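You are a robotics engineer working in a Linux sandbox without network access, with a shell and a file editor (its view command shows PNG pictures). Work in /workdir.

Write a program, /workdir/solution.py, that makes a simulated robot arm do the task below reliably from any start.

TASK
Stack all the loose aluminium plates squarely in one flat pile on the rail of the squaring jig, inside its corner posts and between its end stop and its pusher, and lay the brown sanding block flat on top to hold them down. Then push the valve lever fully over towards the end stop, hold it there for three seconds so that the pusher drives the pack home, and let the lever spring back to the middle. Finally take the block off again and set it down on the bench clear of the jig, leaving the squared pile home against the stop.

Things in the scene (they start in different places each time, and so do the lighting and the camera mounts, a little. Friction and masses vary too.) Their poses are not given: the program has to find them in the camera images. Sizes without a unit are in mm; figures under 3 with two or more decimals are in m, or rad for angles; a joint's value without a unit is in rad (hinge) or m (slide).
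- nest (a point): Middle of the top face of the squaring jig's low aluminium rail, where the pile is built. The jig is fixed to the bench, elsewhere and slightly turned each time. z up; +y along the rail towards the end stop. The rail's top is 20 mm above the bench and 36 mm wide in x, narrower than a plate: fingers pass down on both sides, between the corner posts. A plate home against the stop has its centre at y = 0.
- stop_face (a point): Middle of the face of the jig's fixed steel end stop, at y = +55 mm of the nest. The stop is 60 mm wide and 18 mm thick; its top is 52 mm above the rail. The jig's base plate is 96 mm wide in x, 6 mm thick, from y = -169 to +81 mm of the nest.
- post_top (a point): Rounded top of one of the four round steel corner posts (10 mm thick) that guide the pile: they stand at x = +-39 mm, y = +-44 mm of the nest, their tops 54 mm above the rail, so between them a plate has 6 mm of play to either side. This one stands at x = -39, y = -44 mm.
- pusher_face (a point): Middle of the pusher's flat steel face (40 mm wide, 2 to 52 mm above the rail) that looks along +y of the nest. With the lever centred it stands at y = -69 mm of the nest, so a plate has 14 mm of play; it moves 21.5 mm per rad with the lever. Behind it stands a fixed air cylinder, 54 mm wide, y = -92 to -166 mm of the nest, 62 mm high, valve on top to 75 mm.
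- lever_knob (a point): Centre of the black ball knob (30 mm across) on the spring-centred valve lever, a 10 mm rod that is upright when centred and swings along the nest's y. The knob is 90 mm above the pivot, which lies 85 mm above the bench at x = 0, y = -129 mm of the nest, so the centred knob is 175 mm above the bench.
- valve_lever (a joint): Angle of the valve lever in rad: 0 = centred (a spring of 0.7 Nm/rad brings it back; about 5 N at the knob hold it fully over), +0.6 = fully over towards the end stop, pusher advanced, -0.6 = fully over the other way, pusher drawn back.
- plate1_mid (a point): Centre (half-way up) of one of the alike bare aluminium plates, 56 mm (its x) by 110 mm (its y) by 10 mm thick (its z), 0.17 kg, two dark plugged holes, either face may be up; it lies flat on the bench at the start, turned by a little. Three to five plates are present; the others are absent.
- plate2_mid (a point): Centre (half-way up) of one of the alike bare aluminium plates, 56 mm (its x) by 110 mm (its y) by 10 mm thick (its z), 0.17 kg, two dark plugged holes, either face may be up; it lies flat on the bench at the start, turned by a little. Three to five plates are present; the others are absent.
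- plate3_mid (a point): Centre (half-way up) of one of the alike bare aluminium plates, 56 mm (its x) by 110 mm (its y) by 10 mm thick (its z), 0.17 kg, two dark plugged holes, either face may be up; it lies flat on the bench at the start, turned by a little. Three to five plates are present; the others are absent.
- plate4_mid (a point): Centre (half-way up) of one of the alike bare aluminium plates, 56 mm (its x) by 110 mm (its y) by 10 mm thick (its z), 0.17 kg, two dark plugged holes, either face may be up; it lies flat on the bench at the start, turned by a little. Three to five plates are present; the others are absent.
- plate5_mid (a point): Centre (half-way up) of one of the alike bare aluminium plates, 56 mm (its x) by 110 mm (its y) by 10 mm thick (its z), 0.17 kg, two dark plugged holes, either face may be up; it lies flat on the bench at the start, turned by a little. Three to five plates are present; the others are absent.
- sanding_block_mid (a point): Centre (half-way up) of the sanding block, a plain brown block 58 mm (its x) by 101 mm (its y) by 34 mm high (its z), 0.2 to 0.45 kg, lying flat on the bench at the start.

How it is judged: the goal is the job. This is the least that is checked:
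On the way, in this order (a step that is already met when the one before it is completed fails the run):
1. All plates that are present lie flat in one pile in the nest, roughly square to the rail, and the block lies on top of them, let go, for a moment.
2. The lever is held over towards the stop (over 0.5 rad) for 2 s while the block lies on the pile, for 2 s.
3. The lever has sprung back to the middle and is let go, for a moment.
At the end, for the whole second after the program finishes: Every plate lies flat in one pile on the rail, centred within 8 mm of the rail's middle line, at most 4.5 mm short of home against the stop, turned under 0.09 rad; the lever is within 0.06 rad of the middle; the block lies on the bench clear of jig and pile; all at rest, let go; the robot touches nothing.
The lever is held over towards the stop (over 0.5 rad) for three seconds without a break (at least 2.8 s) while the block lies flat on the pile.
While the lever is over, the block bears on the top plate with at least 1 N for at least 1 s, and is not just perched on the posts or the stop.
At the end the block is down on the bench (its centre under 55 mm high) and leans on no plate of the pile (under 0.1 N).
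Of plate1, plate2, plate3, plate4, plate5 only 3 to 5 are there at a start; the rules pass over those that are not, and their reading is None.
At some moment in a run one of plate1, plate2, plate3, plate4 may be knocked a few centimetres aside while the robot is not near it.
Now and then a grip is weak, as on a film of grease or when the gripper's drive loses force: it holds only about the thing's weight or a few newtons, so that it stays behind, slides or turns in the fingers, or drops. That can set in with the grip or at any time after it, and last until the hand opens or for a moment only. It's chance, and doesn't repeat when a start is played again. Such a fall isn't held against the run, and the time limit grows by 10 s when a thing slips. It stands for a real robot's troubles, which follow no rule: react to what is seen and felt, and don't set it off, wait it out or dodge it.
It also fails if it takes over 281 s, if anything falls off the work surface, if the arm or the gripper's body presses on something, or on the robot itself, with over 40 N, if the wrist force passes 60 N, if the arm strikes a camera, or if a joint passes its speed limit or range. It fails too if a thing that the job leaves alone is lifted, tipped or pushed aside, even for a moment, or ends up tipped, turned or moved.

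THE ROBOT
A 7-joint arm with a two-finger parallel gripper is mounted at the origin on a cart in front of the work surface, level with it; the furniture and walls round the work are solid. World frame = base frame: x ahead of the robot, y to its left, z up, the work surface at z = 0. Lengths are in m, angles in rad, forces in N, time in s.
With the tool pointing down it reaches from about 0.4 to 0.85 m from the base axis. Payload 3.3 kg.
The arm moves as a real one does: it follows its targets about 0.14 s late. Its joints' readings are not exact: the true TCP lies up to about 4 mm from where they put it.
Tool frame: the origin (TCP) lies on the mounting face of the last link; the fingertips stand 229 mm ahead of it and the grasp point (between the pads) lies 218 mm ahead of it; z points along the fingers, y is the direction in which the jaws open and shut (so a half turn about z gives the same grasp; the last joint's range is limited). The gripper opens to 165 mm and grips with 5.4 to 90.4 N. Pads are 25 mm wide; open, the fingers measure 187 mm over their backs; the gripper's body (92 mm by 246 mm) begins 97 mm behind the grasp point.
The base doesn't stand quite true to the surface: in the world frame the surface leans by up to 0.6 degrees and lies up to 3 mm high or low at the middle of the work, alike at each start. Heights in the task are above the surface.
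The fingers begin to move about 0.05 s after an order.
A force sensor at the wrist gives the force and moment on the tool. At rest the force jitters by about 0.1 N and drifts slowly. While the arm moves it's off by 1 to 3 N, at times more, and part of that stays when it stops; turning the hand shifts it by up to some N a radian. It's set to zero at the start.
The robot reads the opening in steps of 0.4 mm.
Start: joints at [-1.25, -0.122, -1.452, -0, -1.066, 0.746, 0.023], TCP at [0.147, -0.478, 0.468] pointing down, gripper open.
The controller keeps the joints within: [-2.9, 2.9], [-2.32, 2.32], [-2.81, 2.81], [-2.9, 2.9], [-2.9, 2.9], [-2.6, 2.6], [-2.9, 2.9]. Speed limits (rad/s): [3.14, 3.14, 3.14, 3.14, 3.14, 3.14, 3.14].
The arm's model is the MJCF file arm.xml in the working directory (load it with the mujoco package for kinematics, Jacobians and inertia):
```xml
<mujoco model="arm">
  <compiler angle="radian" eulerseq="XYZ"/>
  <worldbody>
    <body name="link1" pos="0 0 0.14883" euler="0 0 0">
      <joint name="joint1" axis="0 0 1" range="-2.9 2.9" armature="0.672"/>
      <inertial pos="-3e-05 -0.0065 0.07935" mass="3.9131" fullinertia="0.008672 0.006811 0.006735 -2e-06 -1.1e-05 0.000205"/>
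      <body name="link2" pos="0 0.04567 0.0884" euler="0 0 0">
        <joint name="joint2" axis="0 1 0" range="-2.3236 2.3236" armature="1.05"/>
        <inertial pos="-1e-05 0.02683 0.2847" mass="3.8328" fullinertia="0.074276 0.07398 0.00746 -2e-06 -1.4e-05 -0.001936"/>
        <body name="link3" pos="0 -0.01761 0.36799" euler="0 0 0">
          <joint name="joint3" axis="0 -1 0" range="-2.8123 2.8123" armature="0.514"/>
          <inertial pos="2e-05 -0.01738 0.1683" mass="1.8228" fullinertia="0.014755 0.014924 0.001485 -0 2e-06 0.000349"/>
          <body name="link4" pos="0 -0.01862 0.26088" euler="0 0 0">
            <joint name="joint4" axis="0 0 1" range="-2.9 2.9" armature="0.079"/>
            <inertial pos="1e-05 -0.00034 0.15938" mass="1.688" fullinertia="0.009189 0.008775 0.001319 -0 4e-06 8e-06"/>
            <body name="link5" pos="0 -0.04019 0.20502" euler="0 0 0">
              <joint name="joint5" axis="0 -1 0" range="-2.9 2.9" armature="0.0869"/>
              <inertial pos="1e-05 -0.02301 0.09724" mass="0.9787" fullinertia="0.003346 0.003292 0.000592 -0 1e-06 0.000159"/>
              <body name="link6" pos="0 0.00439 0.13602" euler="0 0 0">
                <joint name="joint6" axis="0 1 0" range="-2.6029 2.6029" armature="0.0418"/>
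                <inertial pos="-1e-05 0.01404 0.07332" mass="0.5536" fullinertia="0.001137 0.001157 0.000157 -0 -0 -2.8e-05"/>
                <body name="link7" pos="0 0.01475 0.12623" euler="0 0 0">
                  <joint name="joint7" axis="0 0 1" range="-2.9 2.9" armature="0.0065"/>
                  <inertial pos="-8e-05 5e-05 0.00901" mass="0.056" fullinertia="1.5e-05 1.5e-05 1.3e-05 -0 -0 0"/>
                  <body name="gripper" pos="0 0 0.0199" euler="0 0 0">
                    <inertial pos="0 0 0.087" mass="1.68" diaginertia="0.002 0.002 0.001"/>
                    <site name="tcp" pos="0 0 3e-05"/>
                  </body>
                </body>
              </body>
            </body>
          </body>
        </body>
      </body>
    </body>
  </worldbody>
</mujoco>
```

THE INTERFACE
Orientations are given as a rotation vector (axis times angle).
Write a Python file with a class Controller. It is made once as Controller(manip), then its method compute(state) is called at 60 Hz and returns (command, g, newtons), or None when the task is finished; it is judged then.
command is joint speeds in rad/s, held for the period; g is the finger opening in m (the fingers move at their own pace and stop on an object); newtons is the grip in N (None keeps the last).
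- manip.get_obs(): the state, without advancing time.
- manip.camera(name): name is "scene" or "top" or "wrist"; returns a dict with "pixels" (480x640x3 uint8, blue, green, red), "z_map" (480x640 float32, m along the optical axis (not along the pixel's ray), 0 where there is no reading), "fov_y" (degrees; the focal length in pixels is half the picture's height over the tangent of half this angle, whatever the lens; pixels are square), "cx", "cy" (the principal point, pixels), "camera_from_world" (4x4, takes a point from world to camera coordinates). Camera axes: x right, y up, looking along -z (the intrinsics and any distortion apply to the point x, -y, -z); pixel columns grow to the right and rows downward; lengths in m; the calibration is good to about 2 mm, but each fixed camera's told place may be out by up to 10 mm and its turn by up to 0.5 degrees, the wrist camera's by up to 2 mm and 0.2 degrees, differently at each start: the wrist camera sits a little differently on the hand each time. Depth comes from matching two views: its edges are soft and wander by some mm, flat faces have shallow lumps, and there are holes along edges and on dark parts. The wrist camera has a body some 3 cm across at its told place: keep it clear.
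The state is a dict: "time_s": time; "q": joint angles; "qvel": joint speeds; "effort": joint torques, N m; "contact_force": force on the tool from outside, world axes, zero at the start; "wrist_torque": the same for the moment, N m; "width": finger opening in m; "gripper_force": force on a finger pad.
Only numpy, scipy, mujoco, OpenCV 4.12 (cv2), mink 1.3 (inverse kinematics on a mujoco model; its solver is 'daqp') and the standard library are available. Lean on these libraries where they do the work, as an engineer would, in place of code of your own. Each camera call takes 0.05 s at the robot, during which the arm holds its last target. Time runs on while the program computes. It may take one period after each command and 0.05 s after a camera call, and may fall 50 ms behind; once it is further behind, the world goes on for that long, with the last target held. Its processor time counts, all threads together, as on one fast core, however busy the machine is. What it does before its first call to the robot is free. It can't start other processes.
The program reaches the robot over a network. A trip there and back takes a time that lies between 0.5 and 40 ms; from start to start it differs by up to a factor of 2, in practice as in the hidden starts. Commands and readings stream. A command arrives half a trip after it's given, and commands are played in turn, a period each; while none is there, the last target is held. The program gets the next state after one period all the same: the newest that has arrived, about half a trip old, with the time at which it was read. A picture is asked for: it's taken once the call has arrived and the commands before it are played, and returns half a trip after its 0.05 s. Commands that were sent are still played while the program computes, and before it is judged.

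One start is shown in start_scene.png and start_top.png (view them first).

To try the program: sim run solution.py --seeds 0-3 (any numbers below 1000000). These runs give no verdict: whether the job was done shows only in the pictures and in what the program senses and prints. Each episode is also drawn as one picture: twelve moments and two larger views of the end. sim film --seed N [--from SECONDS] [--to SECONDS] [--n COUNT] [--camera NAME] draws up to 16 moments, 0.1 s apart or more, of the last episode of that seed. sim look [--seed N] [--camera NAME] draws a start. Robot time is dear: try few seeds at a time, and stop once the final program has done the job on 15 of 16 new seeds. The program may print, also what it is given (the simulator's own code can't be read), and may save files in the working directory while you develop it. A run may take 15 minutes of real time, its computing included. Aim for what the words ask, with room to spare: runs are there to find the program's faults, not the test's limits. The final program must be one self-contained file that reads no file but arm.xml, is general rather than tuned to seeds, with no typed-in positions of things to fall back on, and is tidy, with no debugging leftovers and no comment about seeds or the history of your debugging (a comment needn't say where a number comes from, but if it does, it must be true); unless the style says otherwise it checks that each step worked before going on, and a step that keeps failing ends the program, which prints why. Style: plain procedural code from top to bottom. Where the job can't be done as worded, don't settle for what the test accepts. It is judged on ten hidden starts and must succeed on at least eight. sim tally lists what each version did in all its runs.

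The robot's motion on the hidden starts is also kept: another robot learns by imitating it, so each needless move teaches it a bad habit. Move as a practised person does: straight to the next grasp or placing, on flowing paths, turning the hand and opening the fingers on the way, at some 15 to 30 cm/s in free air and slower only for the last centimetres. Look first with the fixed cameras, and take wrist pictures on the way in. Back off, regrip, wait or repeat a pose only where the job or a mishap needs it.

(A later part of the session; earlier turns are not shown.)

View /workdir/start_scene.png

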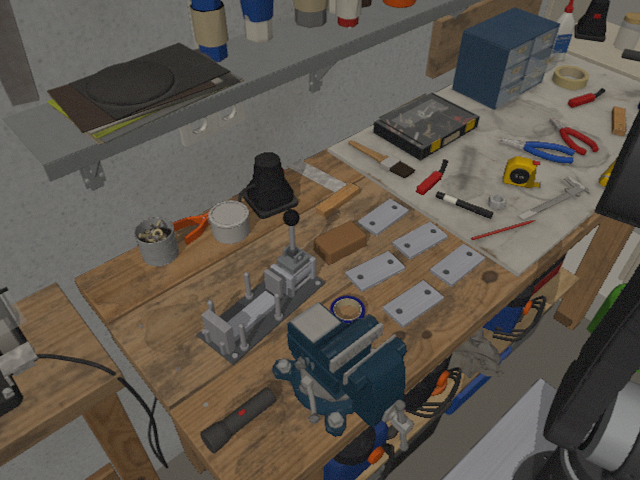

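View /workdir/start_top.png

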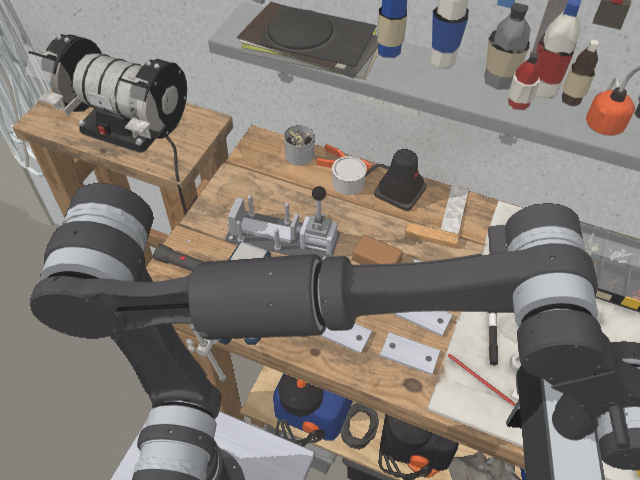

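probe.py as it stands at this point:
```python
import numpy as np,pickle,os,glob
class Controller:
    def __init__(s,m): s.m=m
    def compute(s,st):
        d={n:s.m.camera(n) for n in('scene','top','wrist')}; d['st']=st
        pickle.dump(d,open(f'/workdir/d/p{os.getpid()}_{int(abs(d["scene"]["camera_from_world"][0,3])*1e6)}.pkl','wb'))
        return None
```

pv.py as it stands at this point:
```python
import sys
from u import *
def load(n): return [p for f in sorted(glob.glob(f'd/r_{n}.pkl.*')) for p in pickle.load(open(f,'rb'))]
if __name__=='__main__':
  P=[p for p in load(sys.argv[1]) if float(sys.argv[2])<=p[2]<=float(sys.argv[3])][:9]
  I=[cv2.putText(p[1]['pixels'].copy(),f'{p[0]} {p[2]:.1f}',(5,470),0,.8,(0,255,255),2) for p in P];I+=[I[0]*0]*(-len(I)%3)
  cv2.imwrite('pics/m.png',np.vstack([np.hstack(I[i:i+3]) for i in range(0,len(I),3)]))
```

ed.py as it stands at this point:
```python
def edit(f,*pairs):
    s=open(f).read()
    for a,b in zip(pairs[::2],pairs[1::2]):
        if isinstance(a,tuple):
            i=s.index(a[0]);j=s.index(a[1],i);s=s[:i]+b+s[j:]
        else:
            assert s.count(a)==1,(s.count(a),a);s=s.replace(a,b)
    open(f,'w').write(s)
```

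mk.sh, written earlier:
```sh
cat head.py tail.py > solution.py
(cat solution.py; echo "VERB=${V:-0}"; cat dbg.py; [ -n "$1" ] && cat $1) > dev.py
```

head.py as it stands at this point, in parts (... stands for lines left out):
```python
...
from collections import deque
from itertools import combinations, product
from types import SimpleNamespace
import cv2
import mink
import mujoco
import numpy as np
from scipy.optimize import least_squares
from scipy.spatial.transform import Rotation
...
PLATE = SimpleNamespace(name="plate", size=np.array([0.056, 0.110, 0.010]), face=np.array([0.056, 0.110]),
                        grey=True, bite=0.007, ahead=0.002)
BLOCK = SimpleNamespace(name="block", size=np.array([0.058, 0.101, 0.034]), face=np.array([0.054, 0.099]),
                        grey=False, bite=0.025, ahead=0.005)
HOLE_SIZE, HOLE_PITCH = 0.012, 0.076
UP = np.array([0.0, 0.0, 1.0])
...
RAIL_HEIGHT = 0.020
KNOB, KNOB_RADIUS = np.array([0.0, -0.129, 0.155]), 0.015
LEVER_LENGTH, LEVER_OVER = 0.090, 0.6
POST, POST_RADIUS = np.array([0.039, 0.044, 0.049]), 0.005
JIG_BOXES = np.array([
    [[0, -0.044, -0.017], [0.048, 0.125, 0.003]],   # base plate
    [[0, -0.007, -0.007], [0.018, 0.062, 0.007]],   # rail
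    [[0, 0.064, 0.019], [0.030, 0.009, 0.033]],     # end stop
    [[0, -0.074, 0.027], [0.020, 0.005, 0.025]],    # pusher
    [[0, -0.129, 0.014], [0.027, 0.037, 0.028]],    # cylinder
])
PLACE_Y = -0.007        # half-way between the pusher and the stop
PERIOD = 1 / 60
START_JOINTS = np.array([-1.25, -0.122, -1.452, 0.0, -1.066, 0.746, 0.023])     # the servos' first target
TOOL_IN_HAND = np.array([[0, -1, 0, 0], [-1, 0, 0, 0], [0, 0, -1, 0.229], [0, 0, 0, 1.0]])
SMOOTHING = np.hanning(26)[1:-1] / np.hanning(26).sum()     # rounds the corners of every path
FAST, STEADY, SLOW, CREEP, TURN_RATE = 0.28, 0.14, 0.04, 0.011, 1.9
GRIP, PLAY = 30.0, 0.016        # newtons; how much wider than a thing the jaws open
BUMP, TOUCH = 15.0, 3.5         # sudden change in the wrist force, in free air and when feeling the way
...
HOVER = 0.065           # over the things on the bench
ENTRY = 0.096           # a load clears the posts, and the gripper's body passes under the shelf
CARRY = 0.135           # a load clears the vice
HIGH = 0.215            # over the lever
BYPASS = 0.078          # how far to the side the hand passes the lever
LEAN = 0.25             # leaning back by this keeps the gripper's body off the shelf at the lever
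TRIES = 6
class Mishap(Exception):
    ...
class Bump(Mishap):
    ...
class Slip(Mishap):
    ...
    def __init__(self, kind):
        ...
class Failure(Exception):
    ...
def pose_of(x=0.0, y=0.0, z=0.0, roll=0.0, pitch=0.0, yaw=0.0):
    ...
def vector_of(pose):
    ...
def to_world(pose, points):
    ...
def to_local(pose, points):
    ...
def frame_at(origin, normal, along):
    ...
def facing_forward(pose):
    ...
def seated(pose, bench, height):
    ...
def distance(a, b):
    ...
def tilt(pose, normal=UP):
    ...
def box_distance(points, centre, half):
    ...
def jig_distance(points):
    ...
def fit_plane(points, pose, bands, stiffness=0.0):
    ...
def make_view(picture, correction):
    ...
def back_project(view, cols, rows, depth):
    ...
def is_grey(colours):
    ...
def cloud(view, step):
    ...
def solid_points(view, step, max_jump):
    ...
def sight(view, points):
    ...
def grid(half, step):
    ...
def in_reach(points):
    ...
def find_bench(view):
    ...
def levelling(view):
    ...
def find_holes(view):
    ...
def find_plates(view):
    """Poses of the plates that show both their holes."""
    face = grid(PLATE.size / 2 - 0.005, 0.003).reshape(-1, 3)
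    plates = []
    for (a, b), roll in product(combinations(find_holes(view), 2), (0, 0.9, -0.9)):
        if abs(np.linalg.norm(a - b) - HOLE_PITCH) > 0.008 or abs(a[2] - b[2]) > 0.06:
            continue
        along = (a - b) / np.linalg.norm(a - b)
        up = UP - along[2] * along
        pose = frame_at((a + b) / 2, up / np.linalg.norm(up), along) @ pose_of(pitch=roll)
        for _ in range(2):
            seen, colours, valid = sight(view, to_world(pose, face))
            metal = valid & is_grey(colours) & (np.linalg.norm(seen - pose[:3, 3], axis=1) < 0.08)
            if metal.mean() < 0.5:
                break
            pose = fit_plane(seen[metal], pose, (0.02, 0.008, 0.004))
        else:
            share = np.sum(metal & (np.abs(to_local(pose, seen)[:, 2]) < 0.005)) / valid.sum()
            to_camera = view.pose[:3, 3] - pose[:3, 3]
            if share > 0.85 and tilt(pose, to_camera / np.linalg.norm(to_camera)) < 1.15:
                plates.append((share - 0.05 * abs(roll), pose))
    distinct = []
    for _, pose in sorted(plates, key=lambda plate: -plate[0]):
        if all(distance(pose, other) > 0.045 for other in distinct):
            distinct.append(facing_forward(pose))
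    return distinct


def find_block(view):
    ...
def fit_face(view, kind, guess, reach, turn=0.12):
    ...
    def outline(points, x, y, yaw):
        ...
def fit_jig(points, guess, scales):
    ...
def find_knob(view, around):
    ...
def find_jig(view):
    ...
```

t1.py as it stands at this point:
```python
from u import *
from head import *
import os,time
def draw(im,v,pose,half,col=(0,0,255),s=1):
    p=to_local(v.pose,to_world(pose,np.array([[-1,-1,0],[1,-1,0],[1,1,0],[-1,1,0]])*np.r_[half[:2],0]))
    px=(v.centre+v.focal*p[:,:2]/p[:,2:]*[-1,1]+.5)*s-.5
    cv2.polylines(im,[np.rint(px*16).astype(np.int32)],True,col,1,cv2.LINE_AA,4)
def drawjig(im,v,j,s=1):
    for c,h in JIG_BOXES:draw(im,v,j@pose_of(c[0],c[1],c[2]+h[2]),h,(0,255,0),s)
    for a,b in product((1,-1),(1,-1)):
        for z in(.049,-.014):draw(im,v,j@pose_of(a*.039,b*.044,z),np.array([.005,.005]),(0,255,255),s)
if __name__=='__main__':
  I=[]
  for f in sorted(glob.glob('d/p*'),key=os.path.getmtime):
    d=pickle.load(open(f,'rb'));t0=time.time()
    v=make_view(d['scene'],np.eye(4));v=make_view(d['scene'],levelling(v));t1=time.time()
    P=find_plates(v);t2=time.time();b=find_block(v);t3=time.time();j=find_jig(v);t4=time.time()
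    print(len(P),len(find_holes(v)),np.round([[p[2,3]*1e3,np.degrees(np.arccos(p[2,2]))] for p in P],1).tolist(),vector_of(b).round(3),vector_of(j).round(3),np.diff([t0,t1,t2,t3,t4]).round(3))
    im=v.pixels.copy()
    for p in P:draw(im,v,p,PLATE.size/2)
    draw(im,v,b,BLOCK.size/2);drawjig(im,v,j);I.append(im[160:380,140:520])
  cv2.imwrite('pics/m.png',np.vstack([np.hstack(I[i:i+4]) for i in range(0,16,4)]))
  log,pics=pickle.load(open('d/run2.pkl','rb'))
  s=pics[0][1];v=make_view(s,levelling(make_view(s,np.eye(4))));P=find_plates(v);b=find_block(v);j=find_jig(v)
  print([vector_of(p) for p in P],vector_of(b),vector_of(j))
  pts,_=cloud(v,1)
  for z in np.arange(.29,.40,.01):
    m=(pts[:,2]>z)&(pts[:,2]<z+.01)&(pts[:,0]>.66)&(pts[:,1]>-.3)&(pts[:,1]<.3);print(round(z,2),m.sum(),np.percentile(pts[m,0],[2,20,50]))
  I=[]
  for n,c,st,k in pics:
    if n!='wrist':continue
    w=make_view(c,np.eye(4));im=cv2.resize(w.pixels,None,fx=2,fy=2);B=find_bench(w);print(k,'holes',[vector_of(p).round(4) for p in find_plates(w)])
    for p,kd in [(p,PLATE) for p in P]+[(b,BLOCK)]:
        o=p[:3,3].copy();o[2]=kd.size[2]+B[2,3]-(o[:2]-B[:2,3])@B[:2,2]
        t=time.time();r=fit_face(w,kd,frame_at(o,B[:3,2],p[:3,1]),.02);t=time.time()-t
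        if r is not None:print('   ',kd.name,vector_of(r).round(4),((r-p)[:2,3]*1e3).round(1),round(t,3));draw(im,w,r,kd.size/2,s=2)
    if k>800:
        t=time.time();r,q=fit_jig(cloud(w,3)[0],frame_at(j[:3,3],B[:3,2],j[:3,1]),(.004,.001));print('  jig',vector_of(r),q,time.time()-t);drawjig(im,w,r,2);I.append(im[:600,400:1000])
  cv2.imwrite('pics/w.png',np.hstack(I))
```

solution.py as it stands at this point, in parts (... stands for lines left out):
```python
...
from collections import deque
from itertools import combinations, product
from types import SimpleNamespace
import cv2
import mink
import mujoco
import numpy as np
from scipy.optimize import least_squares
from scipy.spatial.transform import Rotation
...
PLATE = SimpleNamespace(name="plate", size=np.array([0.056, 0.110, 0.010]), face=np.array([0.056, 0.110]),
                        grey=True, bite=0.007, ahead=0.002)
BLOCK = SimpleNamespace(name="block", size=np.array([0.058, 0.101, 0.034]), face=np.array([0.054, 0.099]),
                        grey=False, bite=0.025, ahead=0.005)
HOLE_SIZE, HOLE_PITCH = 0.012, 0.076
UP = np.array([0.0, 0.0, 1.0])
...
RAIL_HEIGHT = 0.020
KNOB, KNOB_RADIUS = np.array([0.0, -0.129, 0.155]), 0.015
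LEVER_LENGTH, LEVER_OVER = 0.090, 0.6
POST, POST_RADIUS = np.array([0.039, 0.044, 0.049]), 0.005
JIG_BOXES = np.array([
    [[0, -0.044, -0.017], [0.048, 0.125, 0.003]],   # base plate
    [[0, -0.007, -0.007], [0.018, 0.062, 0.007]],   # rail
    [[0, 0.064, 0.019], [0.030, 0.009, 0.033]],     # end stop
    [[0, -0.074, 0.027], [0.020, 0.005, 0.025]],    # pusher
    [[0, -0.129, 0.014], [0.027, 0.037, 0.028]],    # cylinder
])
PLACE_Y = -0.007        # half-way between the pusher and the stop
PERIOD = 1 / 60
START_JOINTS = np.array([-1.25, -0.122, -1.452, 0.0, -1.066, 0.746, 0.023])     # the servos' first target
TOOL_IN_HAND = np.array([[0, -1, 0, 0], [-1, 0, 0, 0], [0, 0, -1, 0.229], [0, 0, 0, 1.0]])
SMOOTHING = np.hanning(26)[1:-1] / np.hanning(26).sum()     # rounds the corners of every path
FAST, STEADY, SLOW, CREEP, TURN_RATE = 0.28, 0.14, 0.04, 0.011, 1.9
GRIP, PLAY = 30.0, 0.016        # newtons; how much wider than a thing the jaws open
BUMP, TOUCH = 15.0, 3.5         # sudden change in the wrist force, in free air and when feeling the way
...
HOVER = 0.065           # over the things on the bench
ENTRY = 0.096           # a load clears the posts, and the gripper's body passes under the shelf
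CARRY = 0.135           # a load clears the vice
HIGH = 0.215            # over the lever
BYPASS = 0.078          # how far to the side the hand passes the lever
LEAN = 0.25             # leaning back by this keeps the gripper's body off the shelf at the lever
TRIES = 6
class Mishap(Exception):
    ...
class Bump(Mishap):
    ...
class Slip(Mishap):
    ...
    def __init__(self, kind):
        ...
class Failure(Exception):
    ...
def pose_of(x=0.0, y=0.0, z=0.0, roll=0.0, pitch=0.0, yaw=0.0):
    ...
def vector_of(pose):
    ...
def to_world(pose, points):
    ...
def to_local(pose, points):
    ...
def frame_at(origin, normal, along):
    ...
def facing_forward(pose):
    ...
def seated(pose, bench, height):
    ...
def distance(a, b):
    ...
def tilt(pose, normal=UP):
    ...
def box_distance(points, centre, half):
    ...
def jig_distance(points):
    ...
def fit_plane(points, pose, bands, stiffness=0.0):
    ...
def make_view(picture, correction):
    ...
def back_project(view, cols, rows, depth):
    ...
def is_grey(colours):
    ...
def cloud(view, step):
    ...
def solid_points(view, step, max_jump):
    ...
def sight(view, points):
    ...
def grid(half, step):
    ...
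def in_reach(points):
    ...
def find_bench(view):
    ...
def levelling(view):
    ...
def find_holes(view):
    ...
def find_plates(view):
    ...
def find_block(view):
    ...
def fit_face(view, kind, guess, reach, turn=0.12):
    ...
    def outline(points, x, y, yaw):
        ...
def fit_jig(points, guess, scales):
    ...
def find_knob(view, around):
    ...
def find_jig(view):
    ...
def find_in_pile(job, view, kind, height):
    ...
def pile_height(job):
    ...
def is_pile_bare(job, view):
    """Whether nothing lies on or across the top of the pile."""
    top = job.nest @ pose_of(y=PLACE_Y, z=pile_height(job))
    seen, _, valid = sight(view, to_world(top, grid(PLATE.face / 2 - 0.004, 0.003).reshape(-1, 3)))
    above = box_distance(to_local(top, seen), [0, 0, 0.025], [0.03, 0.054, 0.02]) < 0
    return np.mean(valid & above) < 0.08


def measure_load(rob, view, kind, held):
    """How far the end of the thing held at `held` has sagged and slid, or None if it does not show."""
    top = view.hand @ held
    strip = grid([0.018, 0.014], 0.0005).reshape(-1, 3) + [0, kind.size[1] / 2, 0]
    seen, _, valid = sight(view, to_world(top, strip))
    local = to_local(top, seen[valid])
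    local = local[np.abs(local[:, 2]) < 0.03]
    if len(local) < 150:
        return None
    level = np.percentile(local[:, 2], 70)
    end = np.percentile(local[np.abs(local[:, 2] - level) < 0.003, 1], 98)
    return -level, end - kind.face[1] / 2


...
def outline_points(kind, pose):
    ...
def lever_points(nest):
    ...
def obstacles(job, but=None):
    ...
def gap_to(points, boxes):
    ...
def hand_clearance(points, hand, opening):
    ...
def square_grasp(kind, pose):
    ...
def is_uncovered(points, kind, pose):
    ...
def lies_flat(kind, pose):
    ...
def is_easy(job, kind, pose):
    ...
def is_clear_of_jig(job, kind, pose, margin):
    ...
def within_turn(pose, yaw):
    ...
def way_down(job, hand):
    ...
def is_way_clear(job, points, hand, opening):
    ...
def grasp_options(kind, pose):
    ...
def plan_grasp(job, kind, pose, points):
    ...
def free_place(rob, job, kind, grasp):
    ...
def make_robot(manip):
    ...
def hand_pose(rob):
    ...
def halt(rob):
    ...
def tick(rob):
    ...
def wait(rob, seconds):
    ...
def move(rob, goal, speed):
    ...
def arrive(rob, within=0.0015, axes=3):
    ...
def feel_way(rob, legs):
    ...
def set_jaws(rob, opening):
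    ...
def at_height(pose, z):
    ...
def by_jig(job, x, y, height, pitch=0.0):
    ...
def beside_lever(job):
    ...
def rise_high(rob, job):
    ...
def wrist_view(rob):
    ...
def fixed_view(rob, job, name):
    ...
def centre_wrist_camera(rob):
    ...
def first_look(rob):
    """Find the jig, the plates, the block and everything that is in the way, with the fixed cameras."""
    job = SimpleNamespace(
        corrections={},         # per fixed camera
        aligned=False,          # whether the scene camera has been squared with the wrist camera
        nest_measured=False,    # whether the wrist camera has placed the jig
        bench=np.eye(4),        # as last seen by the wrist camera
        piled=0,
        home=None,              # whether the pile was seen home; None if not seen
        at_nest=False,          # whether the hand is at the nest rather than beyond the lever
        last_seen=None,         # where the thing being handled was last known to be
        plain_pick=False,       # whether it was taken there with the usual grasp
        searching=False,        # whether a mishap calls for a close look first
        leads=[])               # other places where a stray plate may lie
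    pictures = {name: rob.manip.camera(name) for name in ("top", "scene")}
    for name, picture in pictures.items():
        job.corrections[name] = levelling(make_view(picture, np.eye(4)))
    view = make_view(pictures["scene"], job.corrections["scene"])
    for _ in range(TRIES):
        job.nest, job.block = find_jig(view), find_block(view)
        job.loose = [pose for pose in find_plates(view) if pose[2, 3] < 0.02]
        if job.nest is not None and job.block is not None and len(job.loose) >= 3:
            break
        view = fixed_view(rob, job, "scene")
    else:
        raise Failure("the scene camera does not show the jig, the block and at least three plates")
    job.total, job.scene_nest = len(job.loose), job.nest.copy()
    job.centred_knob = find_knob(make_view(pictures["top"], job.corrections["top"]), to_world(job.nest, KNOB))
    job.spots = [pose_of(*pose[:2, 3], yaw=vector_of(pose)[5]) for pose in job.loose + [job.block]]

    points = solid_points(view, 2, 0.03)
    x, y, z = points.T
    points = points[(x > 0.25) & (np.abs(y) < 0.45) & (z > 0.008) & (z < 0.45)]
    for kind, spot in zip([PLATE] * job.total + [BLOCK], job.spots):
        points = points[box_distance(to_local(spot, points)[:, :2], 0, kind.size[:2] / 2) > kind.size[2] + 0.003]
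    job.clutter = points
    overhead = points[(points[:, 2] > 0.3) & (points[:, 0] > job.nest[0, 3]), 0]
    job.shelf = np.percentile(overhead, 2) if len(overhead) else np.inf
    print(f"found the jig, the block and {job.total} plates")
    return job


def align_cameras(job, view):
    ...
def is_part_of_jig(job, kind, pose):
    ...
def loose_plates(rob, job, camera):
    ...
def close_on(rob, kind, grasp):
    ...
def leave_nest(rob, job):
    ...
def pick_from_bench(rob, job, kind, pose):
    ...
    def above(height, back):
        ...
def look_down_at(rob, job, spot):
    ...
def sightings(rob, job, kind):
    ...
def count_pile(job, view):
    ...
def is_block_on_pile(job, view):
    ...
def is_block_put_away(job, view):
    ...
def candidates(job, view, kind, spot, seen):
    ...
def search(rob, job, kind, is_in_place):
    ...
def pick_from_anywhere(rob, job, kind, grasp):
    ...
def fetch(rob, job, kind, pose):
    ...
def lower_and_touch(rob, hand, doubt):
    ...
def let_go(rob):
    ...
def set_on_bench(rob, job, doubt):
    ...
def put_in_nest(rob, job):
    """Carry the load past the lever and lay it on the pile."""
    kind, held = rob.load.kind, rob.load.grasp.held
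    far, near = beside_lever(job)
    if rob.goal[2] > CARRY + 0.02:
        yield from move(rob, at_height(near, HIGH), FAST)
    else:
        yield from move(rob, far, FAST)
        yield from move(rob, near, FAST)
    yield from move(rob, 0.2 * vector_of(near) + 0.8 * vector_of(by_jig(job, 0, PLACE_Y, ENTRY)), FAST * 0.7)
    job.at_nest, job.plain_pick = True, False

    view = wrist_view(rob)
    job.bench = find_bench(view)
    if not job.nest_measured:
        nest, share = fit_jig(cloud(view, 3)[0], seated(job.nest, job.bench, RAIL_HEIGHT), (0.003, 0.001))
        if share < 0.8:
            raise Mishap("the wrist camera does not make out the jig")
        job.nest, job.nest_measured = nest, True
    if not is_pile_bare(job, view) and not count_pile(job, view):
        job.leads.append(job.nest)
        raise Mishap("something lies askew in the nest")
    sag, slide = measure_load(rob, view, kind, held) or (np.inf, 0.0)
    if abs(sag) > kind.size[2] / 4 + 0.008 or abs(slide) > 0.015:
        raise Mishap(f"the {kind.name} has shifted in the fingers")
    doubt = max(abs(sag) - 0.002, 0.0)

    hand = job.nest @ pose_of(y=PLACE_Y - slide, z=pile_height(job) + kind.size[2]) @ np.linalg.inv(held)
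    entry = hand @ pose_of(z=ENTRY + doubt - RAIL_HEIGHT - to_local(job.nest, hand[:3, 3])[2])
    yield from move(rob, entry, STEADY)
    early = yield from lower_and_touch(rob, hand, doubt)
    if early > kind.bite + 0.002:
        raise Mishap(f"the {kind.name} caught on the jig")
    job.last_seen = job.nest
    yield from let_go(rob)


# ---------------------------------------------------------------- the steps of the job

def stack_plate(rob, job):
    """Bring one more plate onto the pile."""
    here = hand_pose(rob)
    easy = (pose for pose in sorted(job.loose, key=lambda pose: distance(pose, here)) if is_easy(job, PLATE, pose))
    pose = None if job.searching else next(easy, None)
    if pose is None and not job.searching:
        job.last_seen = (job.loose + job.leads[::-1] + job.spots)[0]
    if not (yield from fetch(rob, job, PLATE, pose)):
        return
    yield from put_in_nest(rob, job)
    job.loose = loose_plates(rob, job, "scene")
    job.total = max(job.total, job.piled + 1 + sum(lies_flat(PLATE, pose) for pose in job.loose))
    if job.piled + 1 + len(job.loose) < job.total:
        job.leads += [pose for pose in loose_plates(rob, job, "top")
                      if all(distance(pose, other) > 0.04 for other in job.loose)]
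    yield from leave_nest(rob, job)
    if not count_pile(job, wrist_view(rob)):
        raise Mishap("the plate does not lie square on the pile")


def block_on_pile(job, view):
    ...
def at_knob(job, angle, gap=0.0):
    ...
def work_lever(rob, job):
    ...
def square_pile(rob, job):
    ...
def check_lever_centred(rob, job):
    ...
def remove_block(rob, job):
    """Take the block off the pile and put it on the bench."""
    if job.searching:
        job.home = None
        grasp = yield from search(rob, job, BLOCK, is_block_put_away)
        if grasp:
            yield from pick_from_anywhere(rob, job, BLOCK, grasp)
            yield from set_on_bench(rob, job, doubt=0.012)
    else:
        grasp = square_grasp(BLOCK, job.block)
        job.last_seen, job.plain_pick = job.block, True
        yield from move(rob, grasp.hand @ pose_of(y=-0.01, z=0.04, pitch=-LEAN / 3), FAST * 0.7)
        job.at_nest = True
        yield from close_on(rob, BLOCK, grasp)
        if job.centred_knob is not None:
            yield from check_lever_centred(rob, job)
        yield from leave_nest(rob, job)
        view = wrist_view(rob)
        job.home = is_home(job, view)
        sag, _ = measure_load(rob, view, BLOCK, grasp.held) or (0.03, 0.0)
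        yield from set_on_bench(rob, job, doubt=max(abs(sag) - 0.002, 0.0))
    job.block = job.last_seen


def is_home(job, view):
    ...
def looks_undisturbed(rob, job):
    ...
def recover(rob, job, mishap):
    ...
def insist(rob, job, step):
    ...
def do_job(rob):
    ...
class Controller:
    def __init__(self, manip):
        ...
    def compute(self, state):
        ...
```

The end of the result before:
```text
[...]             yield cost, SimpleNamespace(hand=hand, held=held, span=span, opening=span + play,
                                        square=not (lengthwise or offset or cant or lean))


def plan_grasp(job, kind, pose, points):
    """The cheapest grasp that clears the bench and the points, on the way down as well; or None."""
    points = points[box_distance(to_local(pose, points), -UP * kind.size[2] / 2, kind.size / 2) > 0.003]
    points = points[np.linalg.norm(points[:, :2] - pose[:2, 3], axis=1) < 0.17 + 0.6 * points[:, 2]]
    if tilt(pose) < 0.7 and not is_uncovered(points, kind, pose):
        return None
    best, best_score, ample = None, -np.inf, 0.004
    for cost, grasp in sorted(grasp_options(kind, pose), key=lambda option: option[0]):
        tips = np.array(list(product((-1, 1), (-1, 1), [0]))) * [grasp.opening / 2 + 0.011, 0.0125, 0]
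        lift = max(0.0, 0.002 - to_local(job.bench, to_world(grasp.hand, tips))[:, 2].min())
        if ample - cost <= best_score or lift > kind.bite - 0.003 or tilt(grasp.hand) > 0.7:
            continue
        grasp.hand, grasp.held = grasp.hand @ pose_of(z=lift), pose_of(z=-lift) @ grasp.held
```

```bash
cd /workdir; sed -i 's/measure_load(rob, view/measure_load(view/; s/level = np.percentile(local\[:, 2\], 70)/level = np.percentile(local[:, 2], 70, method="nearest")/' tail.py; sh mk.sh; sim run solution.py --seeds 100-107 | sed 's/(forces smoothed.*limit)//' | grep -v printed
```

```text
seed 100: ran (53.37 s, 0.22 s of it while the program computed)
  peaks : {'wrist_N': 13.45, 'joint_speed': 0.49}
    found the jig, the block and 4 plates
    19.0 s: the plate slipped out of the fingers
    4 plates are stacked
    done: the pile is home and the block is on the bench
seed 101: ran (50.22 s, 0.21 s of it while the program computed)
  peaks : {'wrist_N': 12.2, 'joint_speed': 0.48}
    found the jig, the block and 4 plates
    4 plates are stacked
    done: the pile is home and the block is on the bench
seed 102: ran (66.18 s, 0.4 s of it while the program computed)
  peaks : {'wrist_N': 9.86, 'joint_speed': 0.5}
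    found the jig, the block and 5 plates
    setting the plate down to get a better grip
    5 plates are stacked
    done: the pile is home and the block is on the bench
seed 103: ran (55.27 s, 0.35 s of it while the program computed)
  peaks : {'wrist_N': 12.48, 'joint_speed': 0.49}
    found the jig, the block and 4 plates
    24.5 s: the plate is not where it was
    4 plates are stacked
    done: the pile is home and the block is on the bench
seed 104: ran (51.83 s, 0.17 s of it while the program computed)
  peaks : {'wrist_N': 12.87, 'joint_speed': 0.49}
    found the jig, the block and 4 plates
    4 plates are stacked
    done: the pile is home and the block is on the bench
seed 105: ran (40.8 s, 0.5 s of it while the program computed)
  peaks : {'wrist_N': 4.24, 'joint_speed': 0.49}
    found the jig, the block and 5 plates
    giving up: the plate is nowhere to be seen
seed 106: ran (44.67 s, 0.17 s of it while the program computed)
  peaks : {'wrist_N': 10.86, 'joint_speed': 0.48}
    found the jig, the block and 3 plates
    3 plates are stacked
    done: the pile is home and the block is on the bench
seed 107: ran (43.47 s, 0.22 s of it while the program computed)
  peaks : {'wrist_N': 12.0, 'joint_speed': 0.44}
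    found the jig, the block and 3 plates
    3 plates are stacked
    done: the pile is home and the block is on the bench
seed 100 drawn, picture: /workdir/pics/film_60_100.png
seed 101 drawn, picture: /workdir/pics/film_60_101.png
seed 102 drawn, picture: /workdir/pics/film_60_102.png
seed 103 drawn, picture: /workdir/pics/film_60_103.png
seed 104 drawn, picture: /workdir/pics/film_60_104.png
seed 105 drawn, picture: /workdir/pics/film_60_105.png
seed 106 drawn, picture: /workdir/pics/film_60_106.png
seed 107 drawn, picture: /workdir/pics/film_60_107.png
8 run
```

View /workdir/pics/film_60_105.png

View /workdir/pics/film_60_102.png

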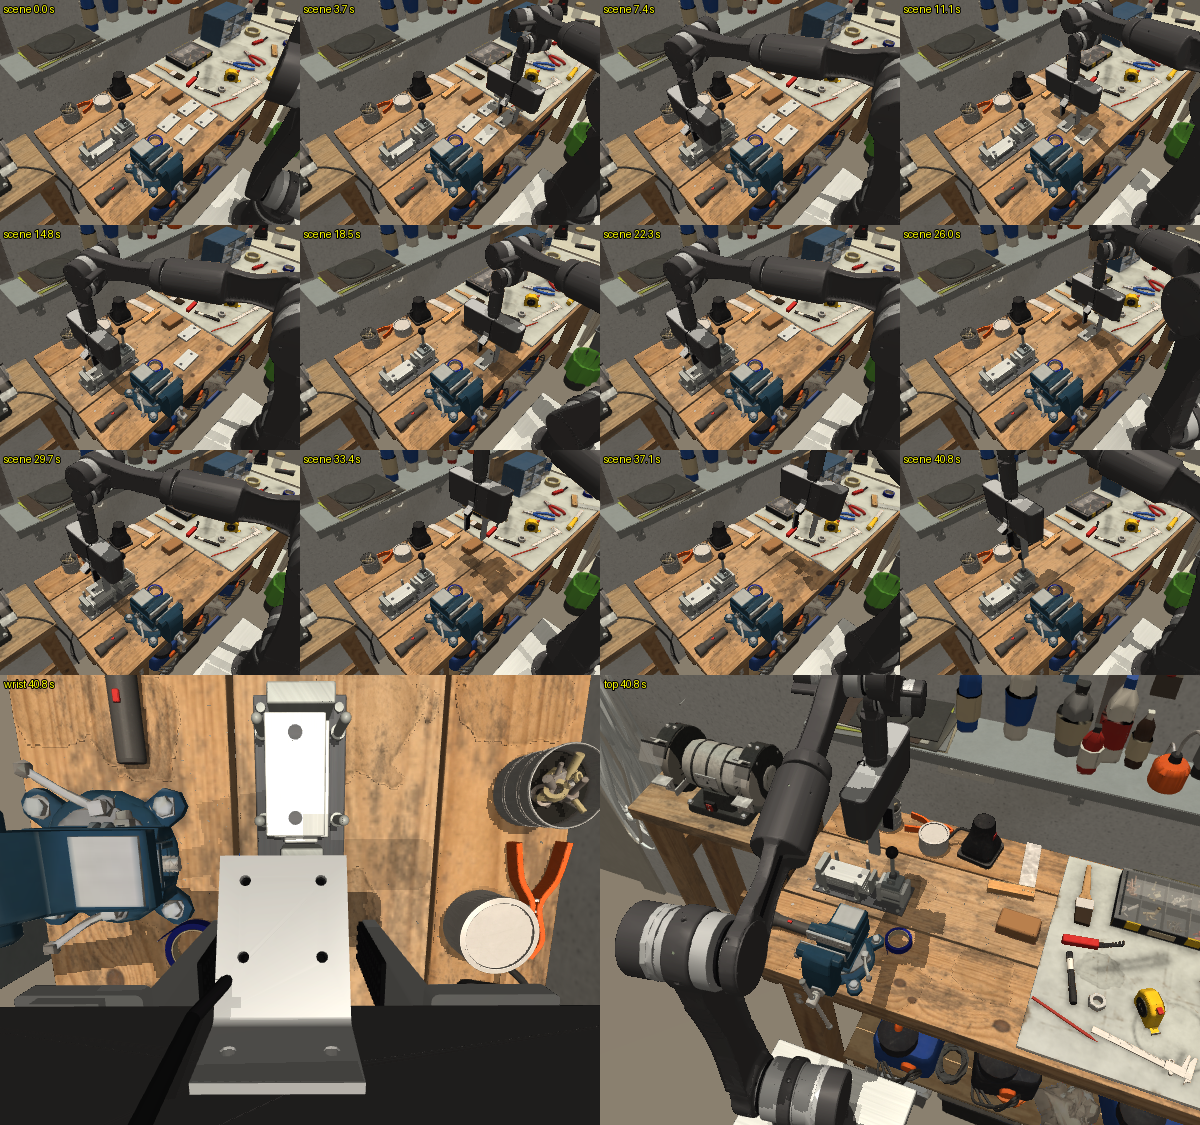

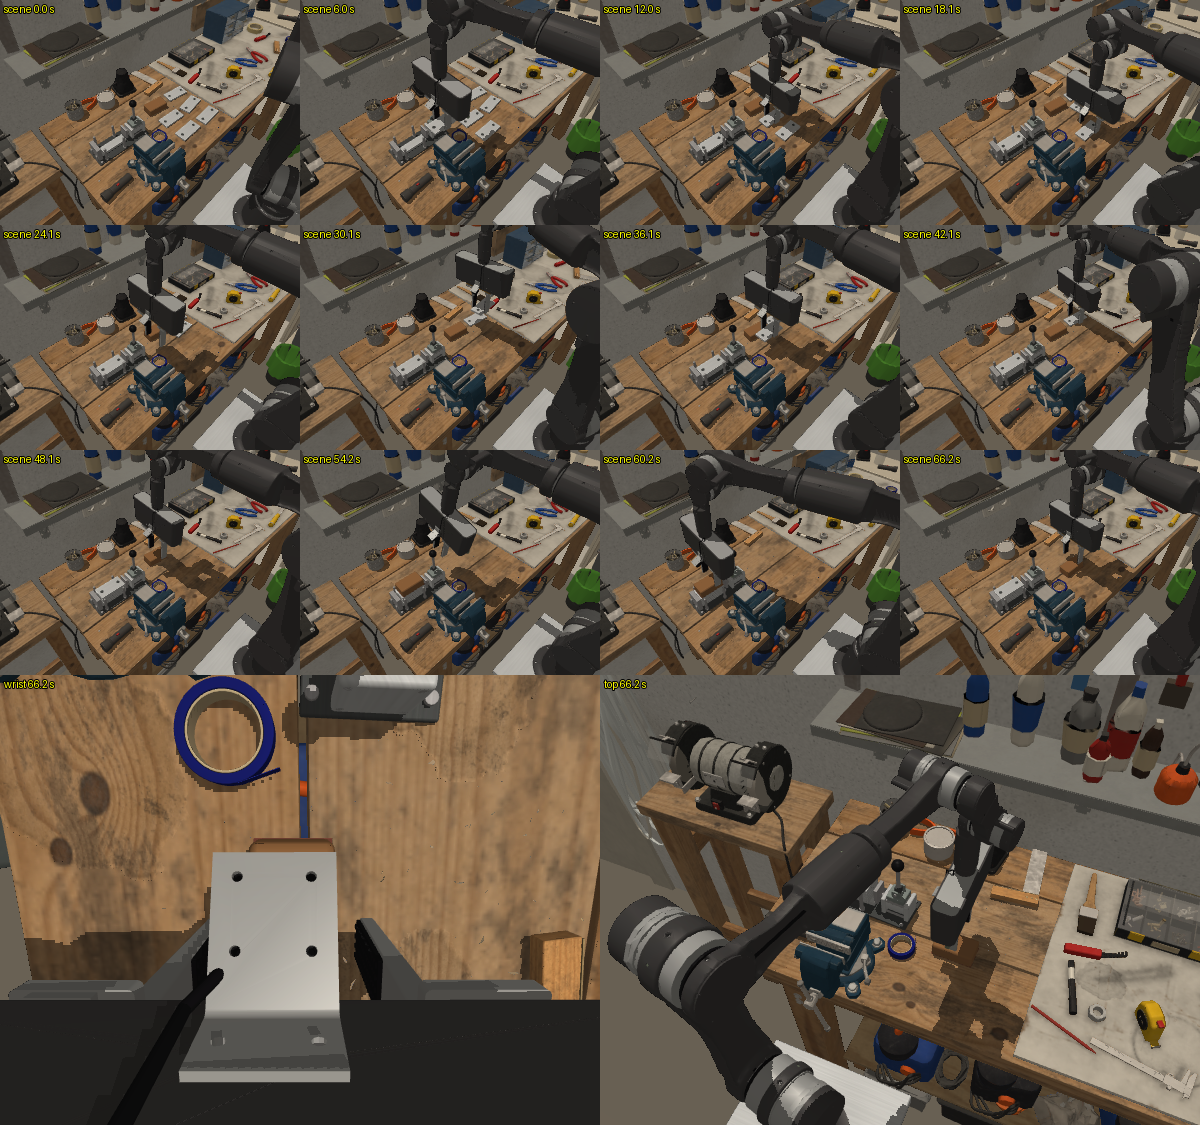

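```bash
cd /workdir; mkdir -p d/old; mv d/p*.pkl d/old/; sim run probe.py --seeds 105 >/dev/null; sim run dev.py --seeds 102 | grep -E "plan|log|sett|: the"; cat > t6.py <<'E'
from pv import *
from t1 import draw
from solution import *
d=pickle.load(open(glob.glob('d/p*.pkl')[0],'rb'));c=d['scene'];v=make_view(c,levelling(make_view(c,np.eye(4))));im=cv2.resize(v.pixels,None,fx=2,fy=2)
for p in find_plates(v):print(vector_of(p));draw(im,v,p,PLATE.size/2,s=2)
cv2.imwrite('pics/w.png',im)
E
python t6.py; python pv.py $(ls d/r_*.pkl | grep -oE '[0-9]+') 21 28
```

View /workdir/pics/w.png

View /workdir/pics/m.png

```text
      [25.68] plan_grasp ([542.2, -222.6, 6.2, 3.2, 28.4, 101.2], ([0.0, -23.0, 7.0, 0.0, 0.0, 0.0], np.float64(0.064), False)) (28ms)
    setting the plate down to get a better grip
    done: the pile is home and the block is on the bench
    log /workdir/d/r_179296.pkl
[ 0.4152 -0.2624  0.0099  0.0187  0.0369  0.0239]
[ 0.516  -0.1205  0.0103 -0.0055 -0.0182  0.0827]
[ 0.417  -0.1239  0.01    0.0071  0.0038  0.0825]
[ 0.5146 -0.2609  0.0096 -0.006   0.0428  0.0074]
```

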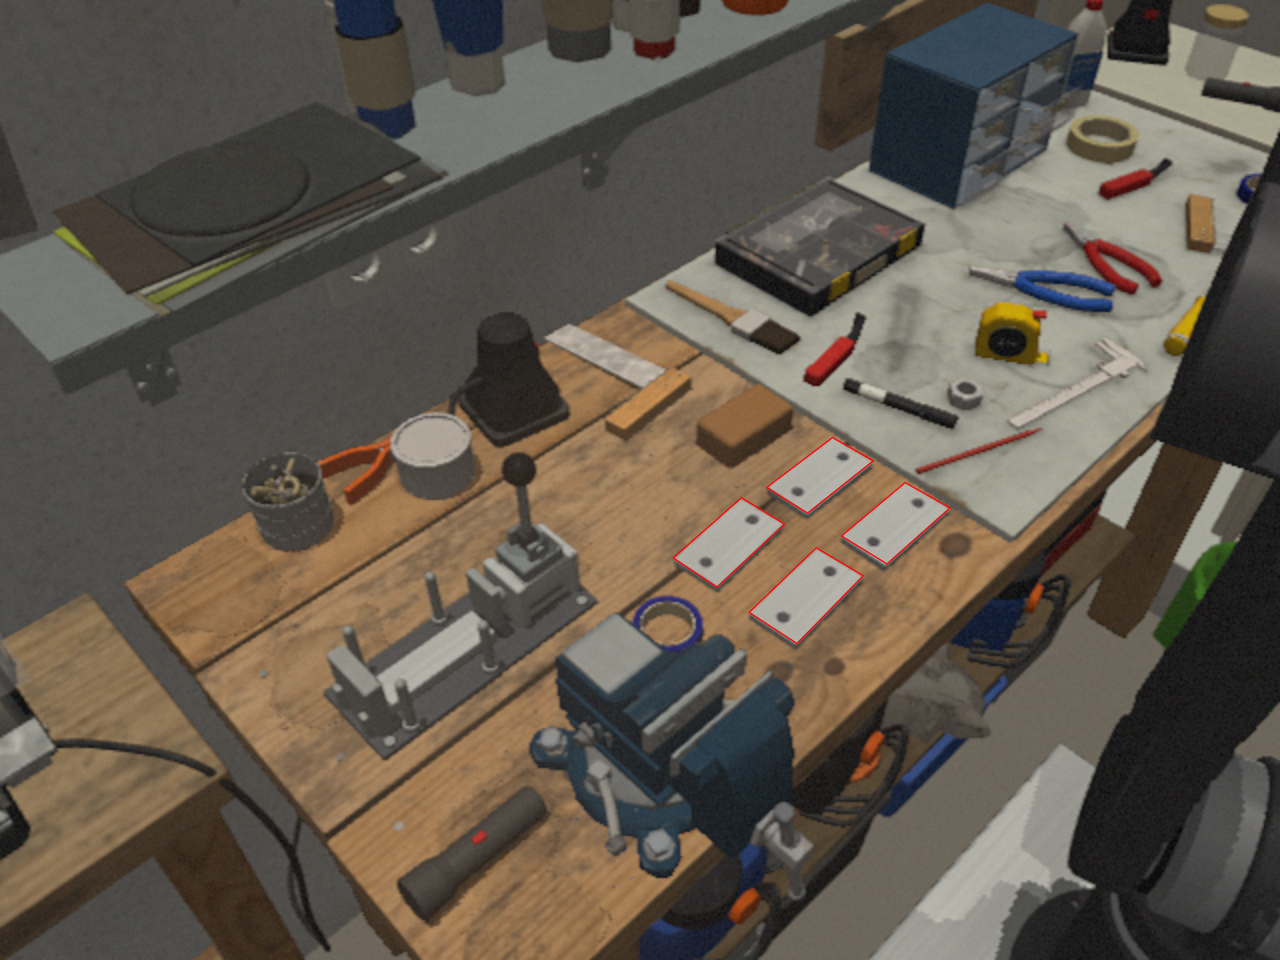

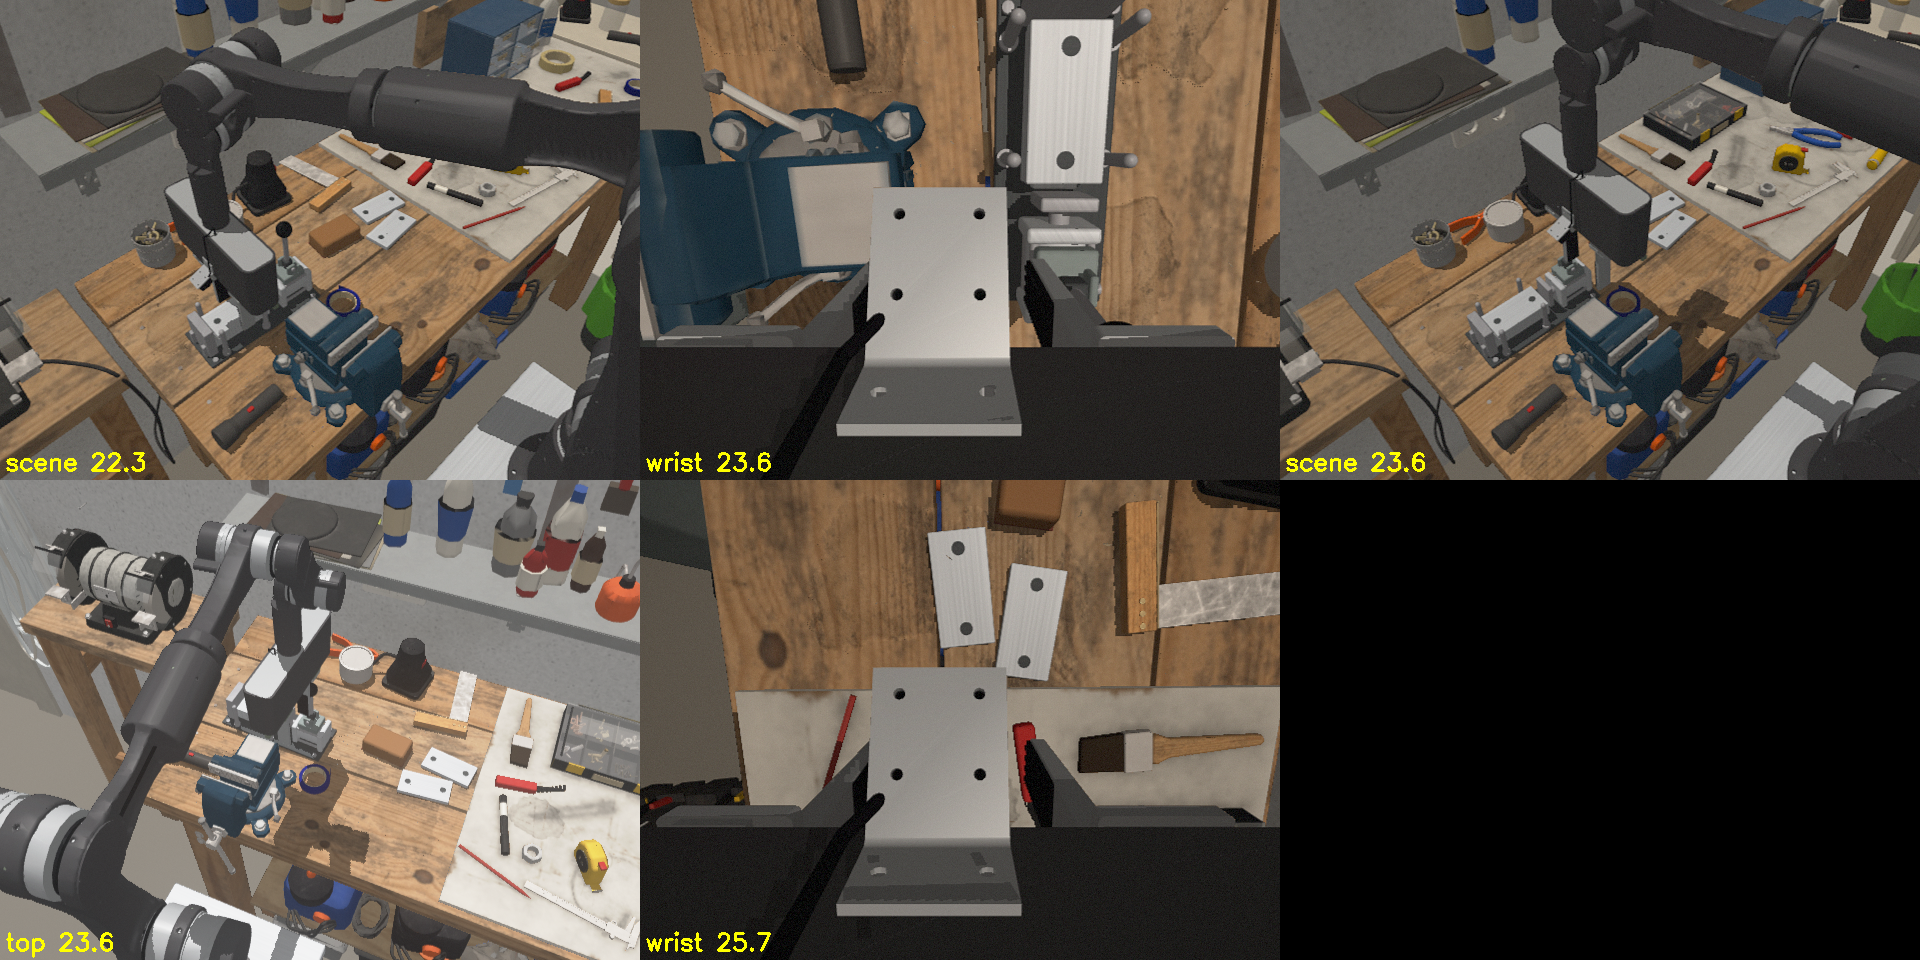

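```bash
cd /workdir; rm d/r_* d/p*.pkl; echo "def inject(s, st, r): return None" > i4.py; sh mk.sh i4.py; sim run dev.py --seeds 105 | grep -E "found|log"; cat > t6.py <<'E'
from pv import *
from t1 import draw
from solution import *
c=load(glob.glob('d/r_*.pkl')[0][4:-4])[2][1];v=make_view(c,levelling(make_view(c,np.eye(4))));im=cv2.resize(v.pixels,None,fx=2,fy=2)
for p in find_plates(v):print(vector_of(p));draw(im,v,p,PLATE.size/2,s=2)
cv2.imwrite('pics/w.png',im)
E
python t6.py
```

```text
    found the jig, the block and 5 plates
    log /workdir/d/r_159558.pkl
[ 0.5156 -0.1198  0.0097 -0.0015 -0.0136  0.0961]
[ 0.4168 -0.1233  0.0099  0.0074  0.0103  0.0792]
[ 0.4154 -0.2625  0.0093 -0.0018  0.0604  0.0092]
[ 0.5141 -0.2599  0.0098 -0.0265  0.0599 -0.0028]
[ 0.4086 -0.6132  0.0135 -0.0217  0.0449 -1.1205]
```

```bash
cd /workdir; python - <<'E'
from ed import edit
edit('head.py',
'''    """Poses of the plates that show both their holes."""
    face = grid(PLATE.size / 2 - 0.005, 0.003).reshape(-1, 3)
''','''    """Poses of the plates that show both their holes, in a flat grey face that ends where it should."""
    def share_on_face(pose, points):
        seen, colours, valid = sight(view, to_world(pose, points))
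        return np.sum(valid & is_grey(colours) & (np.abs(to_local(pose, seen)[:, 2]) < 0.005)) / max(valid.sum(), 1)

    face = grid(PLATE.size / 2 - 0.005, 0.003).reshape(-1, 3)
    border = grid(PLATE.size / 2 + 0.012, 0.003).reshape(-1, 3)
    border = border[box_distance(border, 0, PLATE.size / 2) > 0.007]
''',
('            share = np.sum(metal','    distinct = []'),'''            share, to_camera = share_on_face(pose, face), view.pose[:3, 3] - pose[:3, 3]
            facing = tilt(pose, to_camera / np.linalg.norm(to_camera)) < 1.15
            if facing and share > 0.85 and share_on_face(pose, border) < 0.55:
                plates.append((share - 0.05 * abs(roll), pose))
''')
edit('tail.py',
('    job.loose = loose_plates(rob, job, "scene")','    yield from leave_nest'),'    take_stock(rob, job)\n',
'def stack_plate','''def take_stock(rob, job):
    """With the hand in the nest on a plate not yet counted, see where the other plates are and how many."""
    job.loose = loose_plates(rob, job, "scene")
    count = job.piled + 1 + sum(lies_flat(PLATE, pose) for pose in job.loose)
    if job.piled + 1 + len(job.loose) < job.total:
        job.leads += [pose for pose in loose_plates(rob, job, "top")
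                      if all(distance(pose, other) > 0.04 for other in job.loose)]
        if not job.leads:       # neither camera sees more and nothing has been dropped
            job.total = job.piled + 1 + len(job.loose)
    job.total = max(job.total, count)


def stack_plate''',
'if pose[2, 3] < 0.02]','if lies_flat(PLATE, pose)]')
E
sh mk.sh; python t6.py; python - <<'E'
from pv import *
from solution import *
import os
for f in sorted(glob.glob('d/old/p*'),key=os.path.getmtime):
    c=pickle.load(open(f,'rb'))['scene'];v=make_view(c,levelling(make_view(c,np.eye(4))));print(sum(lies_flat(PLATE,p) for p in find_plates(v)),end=' ')
log,pics=pickle.load(open('d/run2.pkl','rb'))
for n,c,st,k in pics:
    v=make_view(c,np.eye(4) if n=='wrist' else levelling(make_view(c,np.eye(4))));print(n,len(find_plates(v)),end='; ')
E
```

```text
[ 0.5156 -0.1198  0.0097 -0.0015 -0.0136  0.0961]
[ 0.4168 -0.1233  0.0099  0.0074  0.0103  0.0792]
[ 0.4154 -0.2625  0.0093 -0.0018  0.0604  0.0092]
[ 0.5141 -0.2599  0.0098 -0.0265  0.0599 -0.0028]
4 4 4 3 3 5 3 4 4 5 5 3 5 4 5 3 scene 4; top 2; wrist 1; wrist 2; wrist 2; scene 4; top 3; wrist 1; wrist 0; wrist 0; wrist 0; wrist 0; scene 3; top 4; wrist 0; scene 4; top 4;
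```

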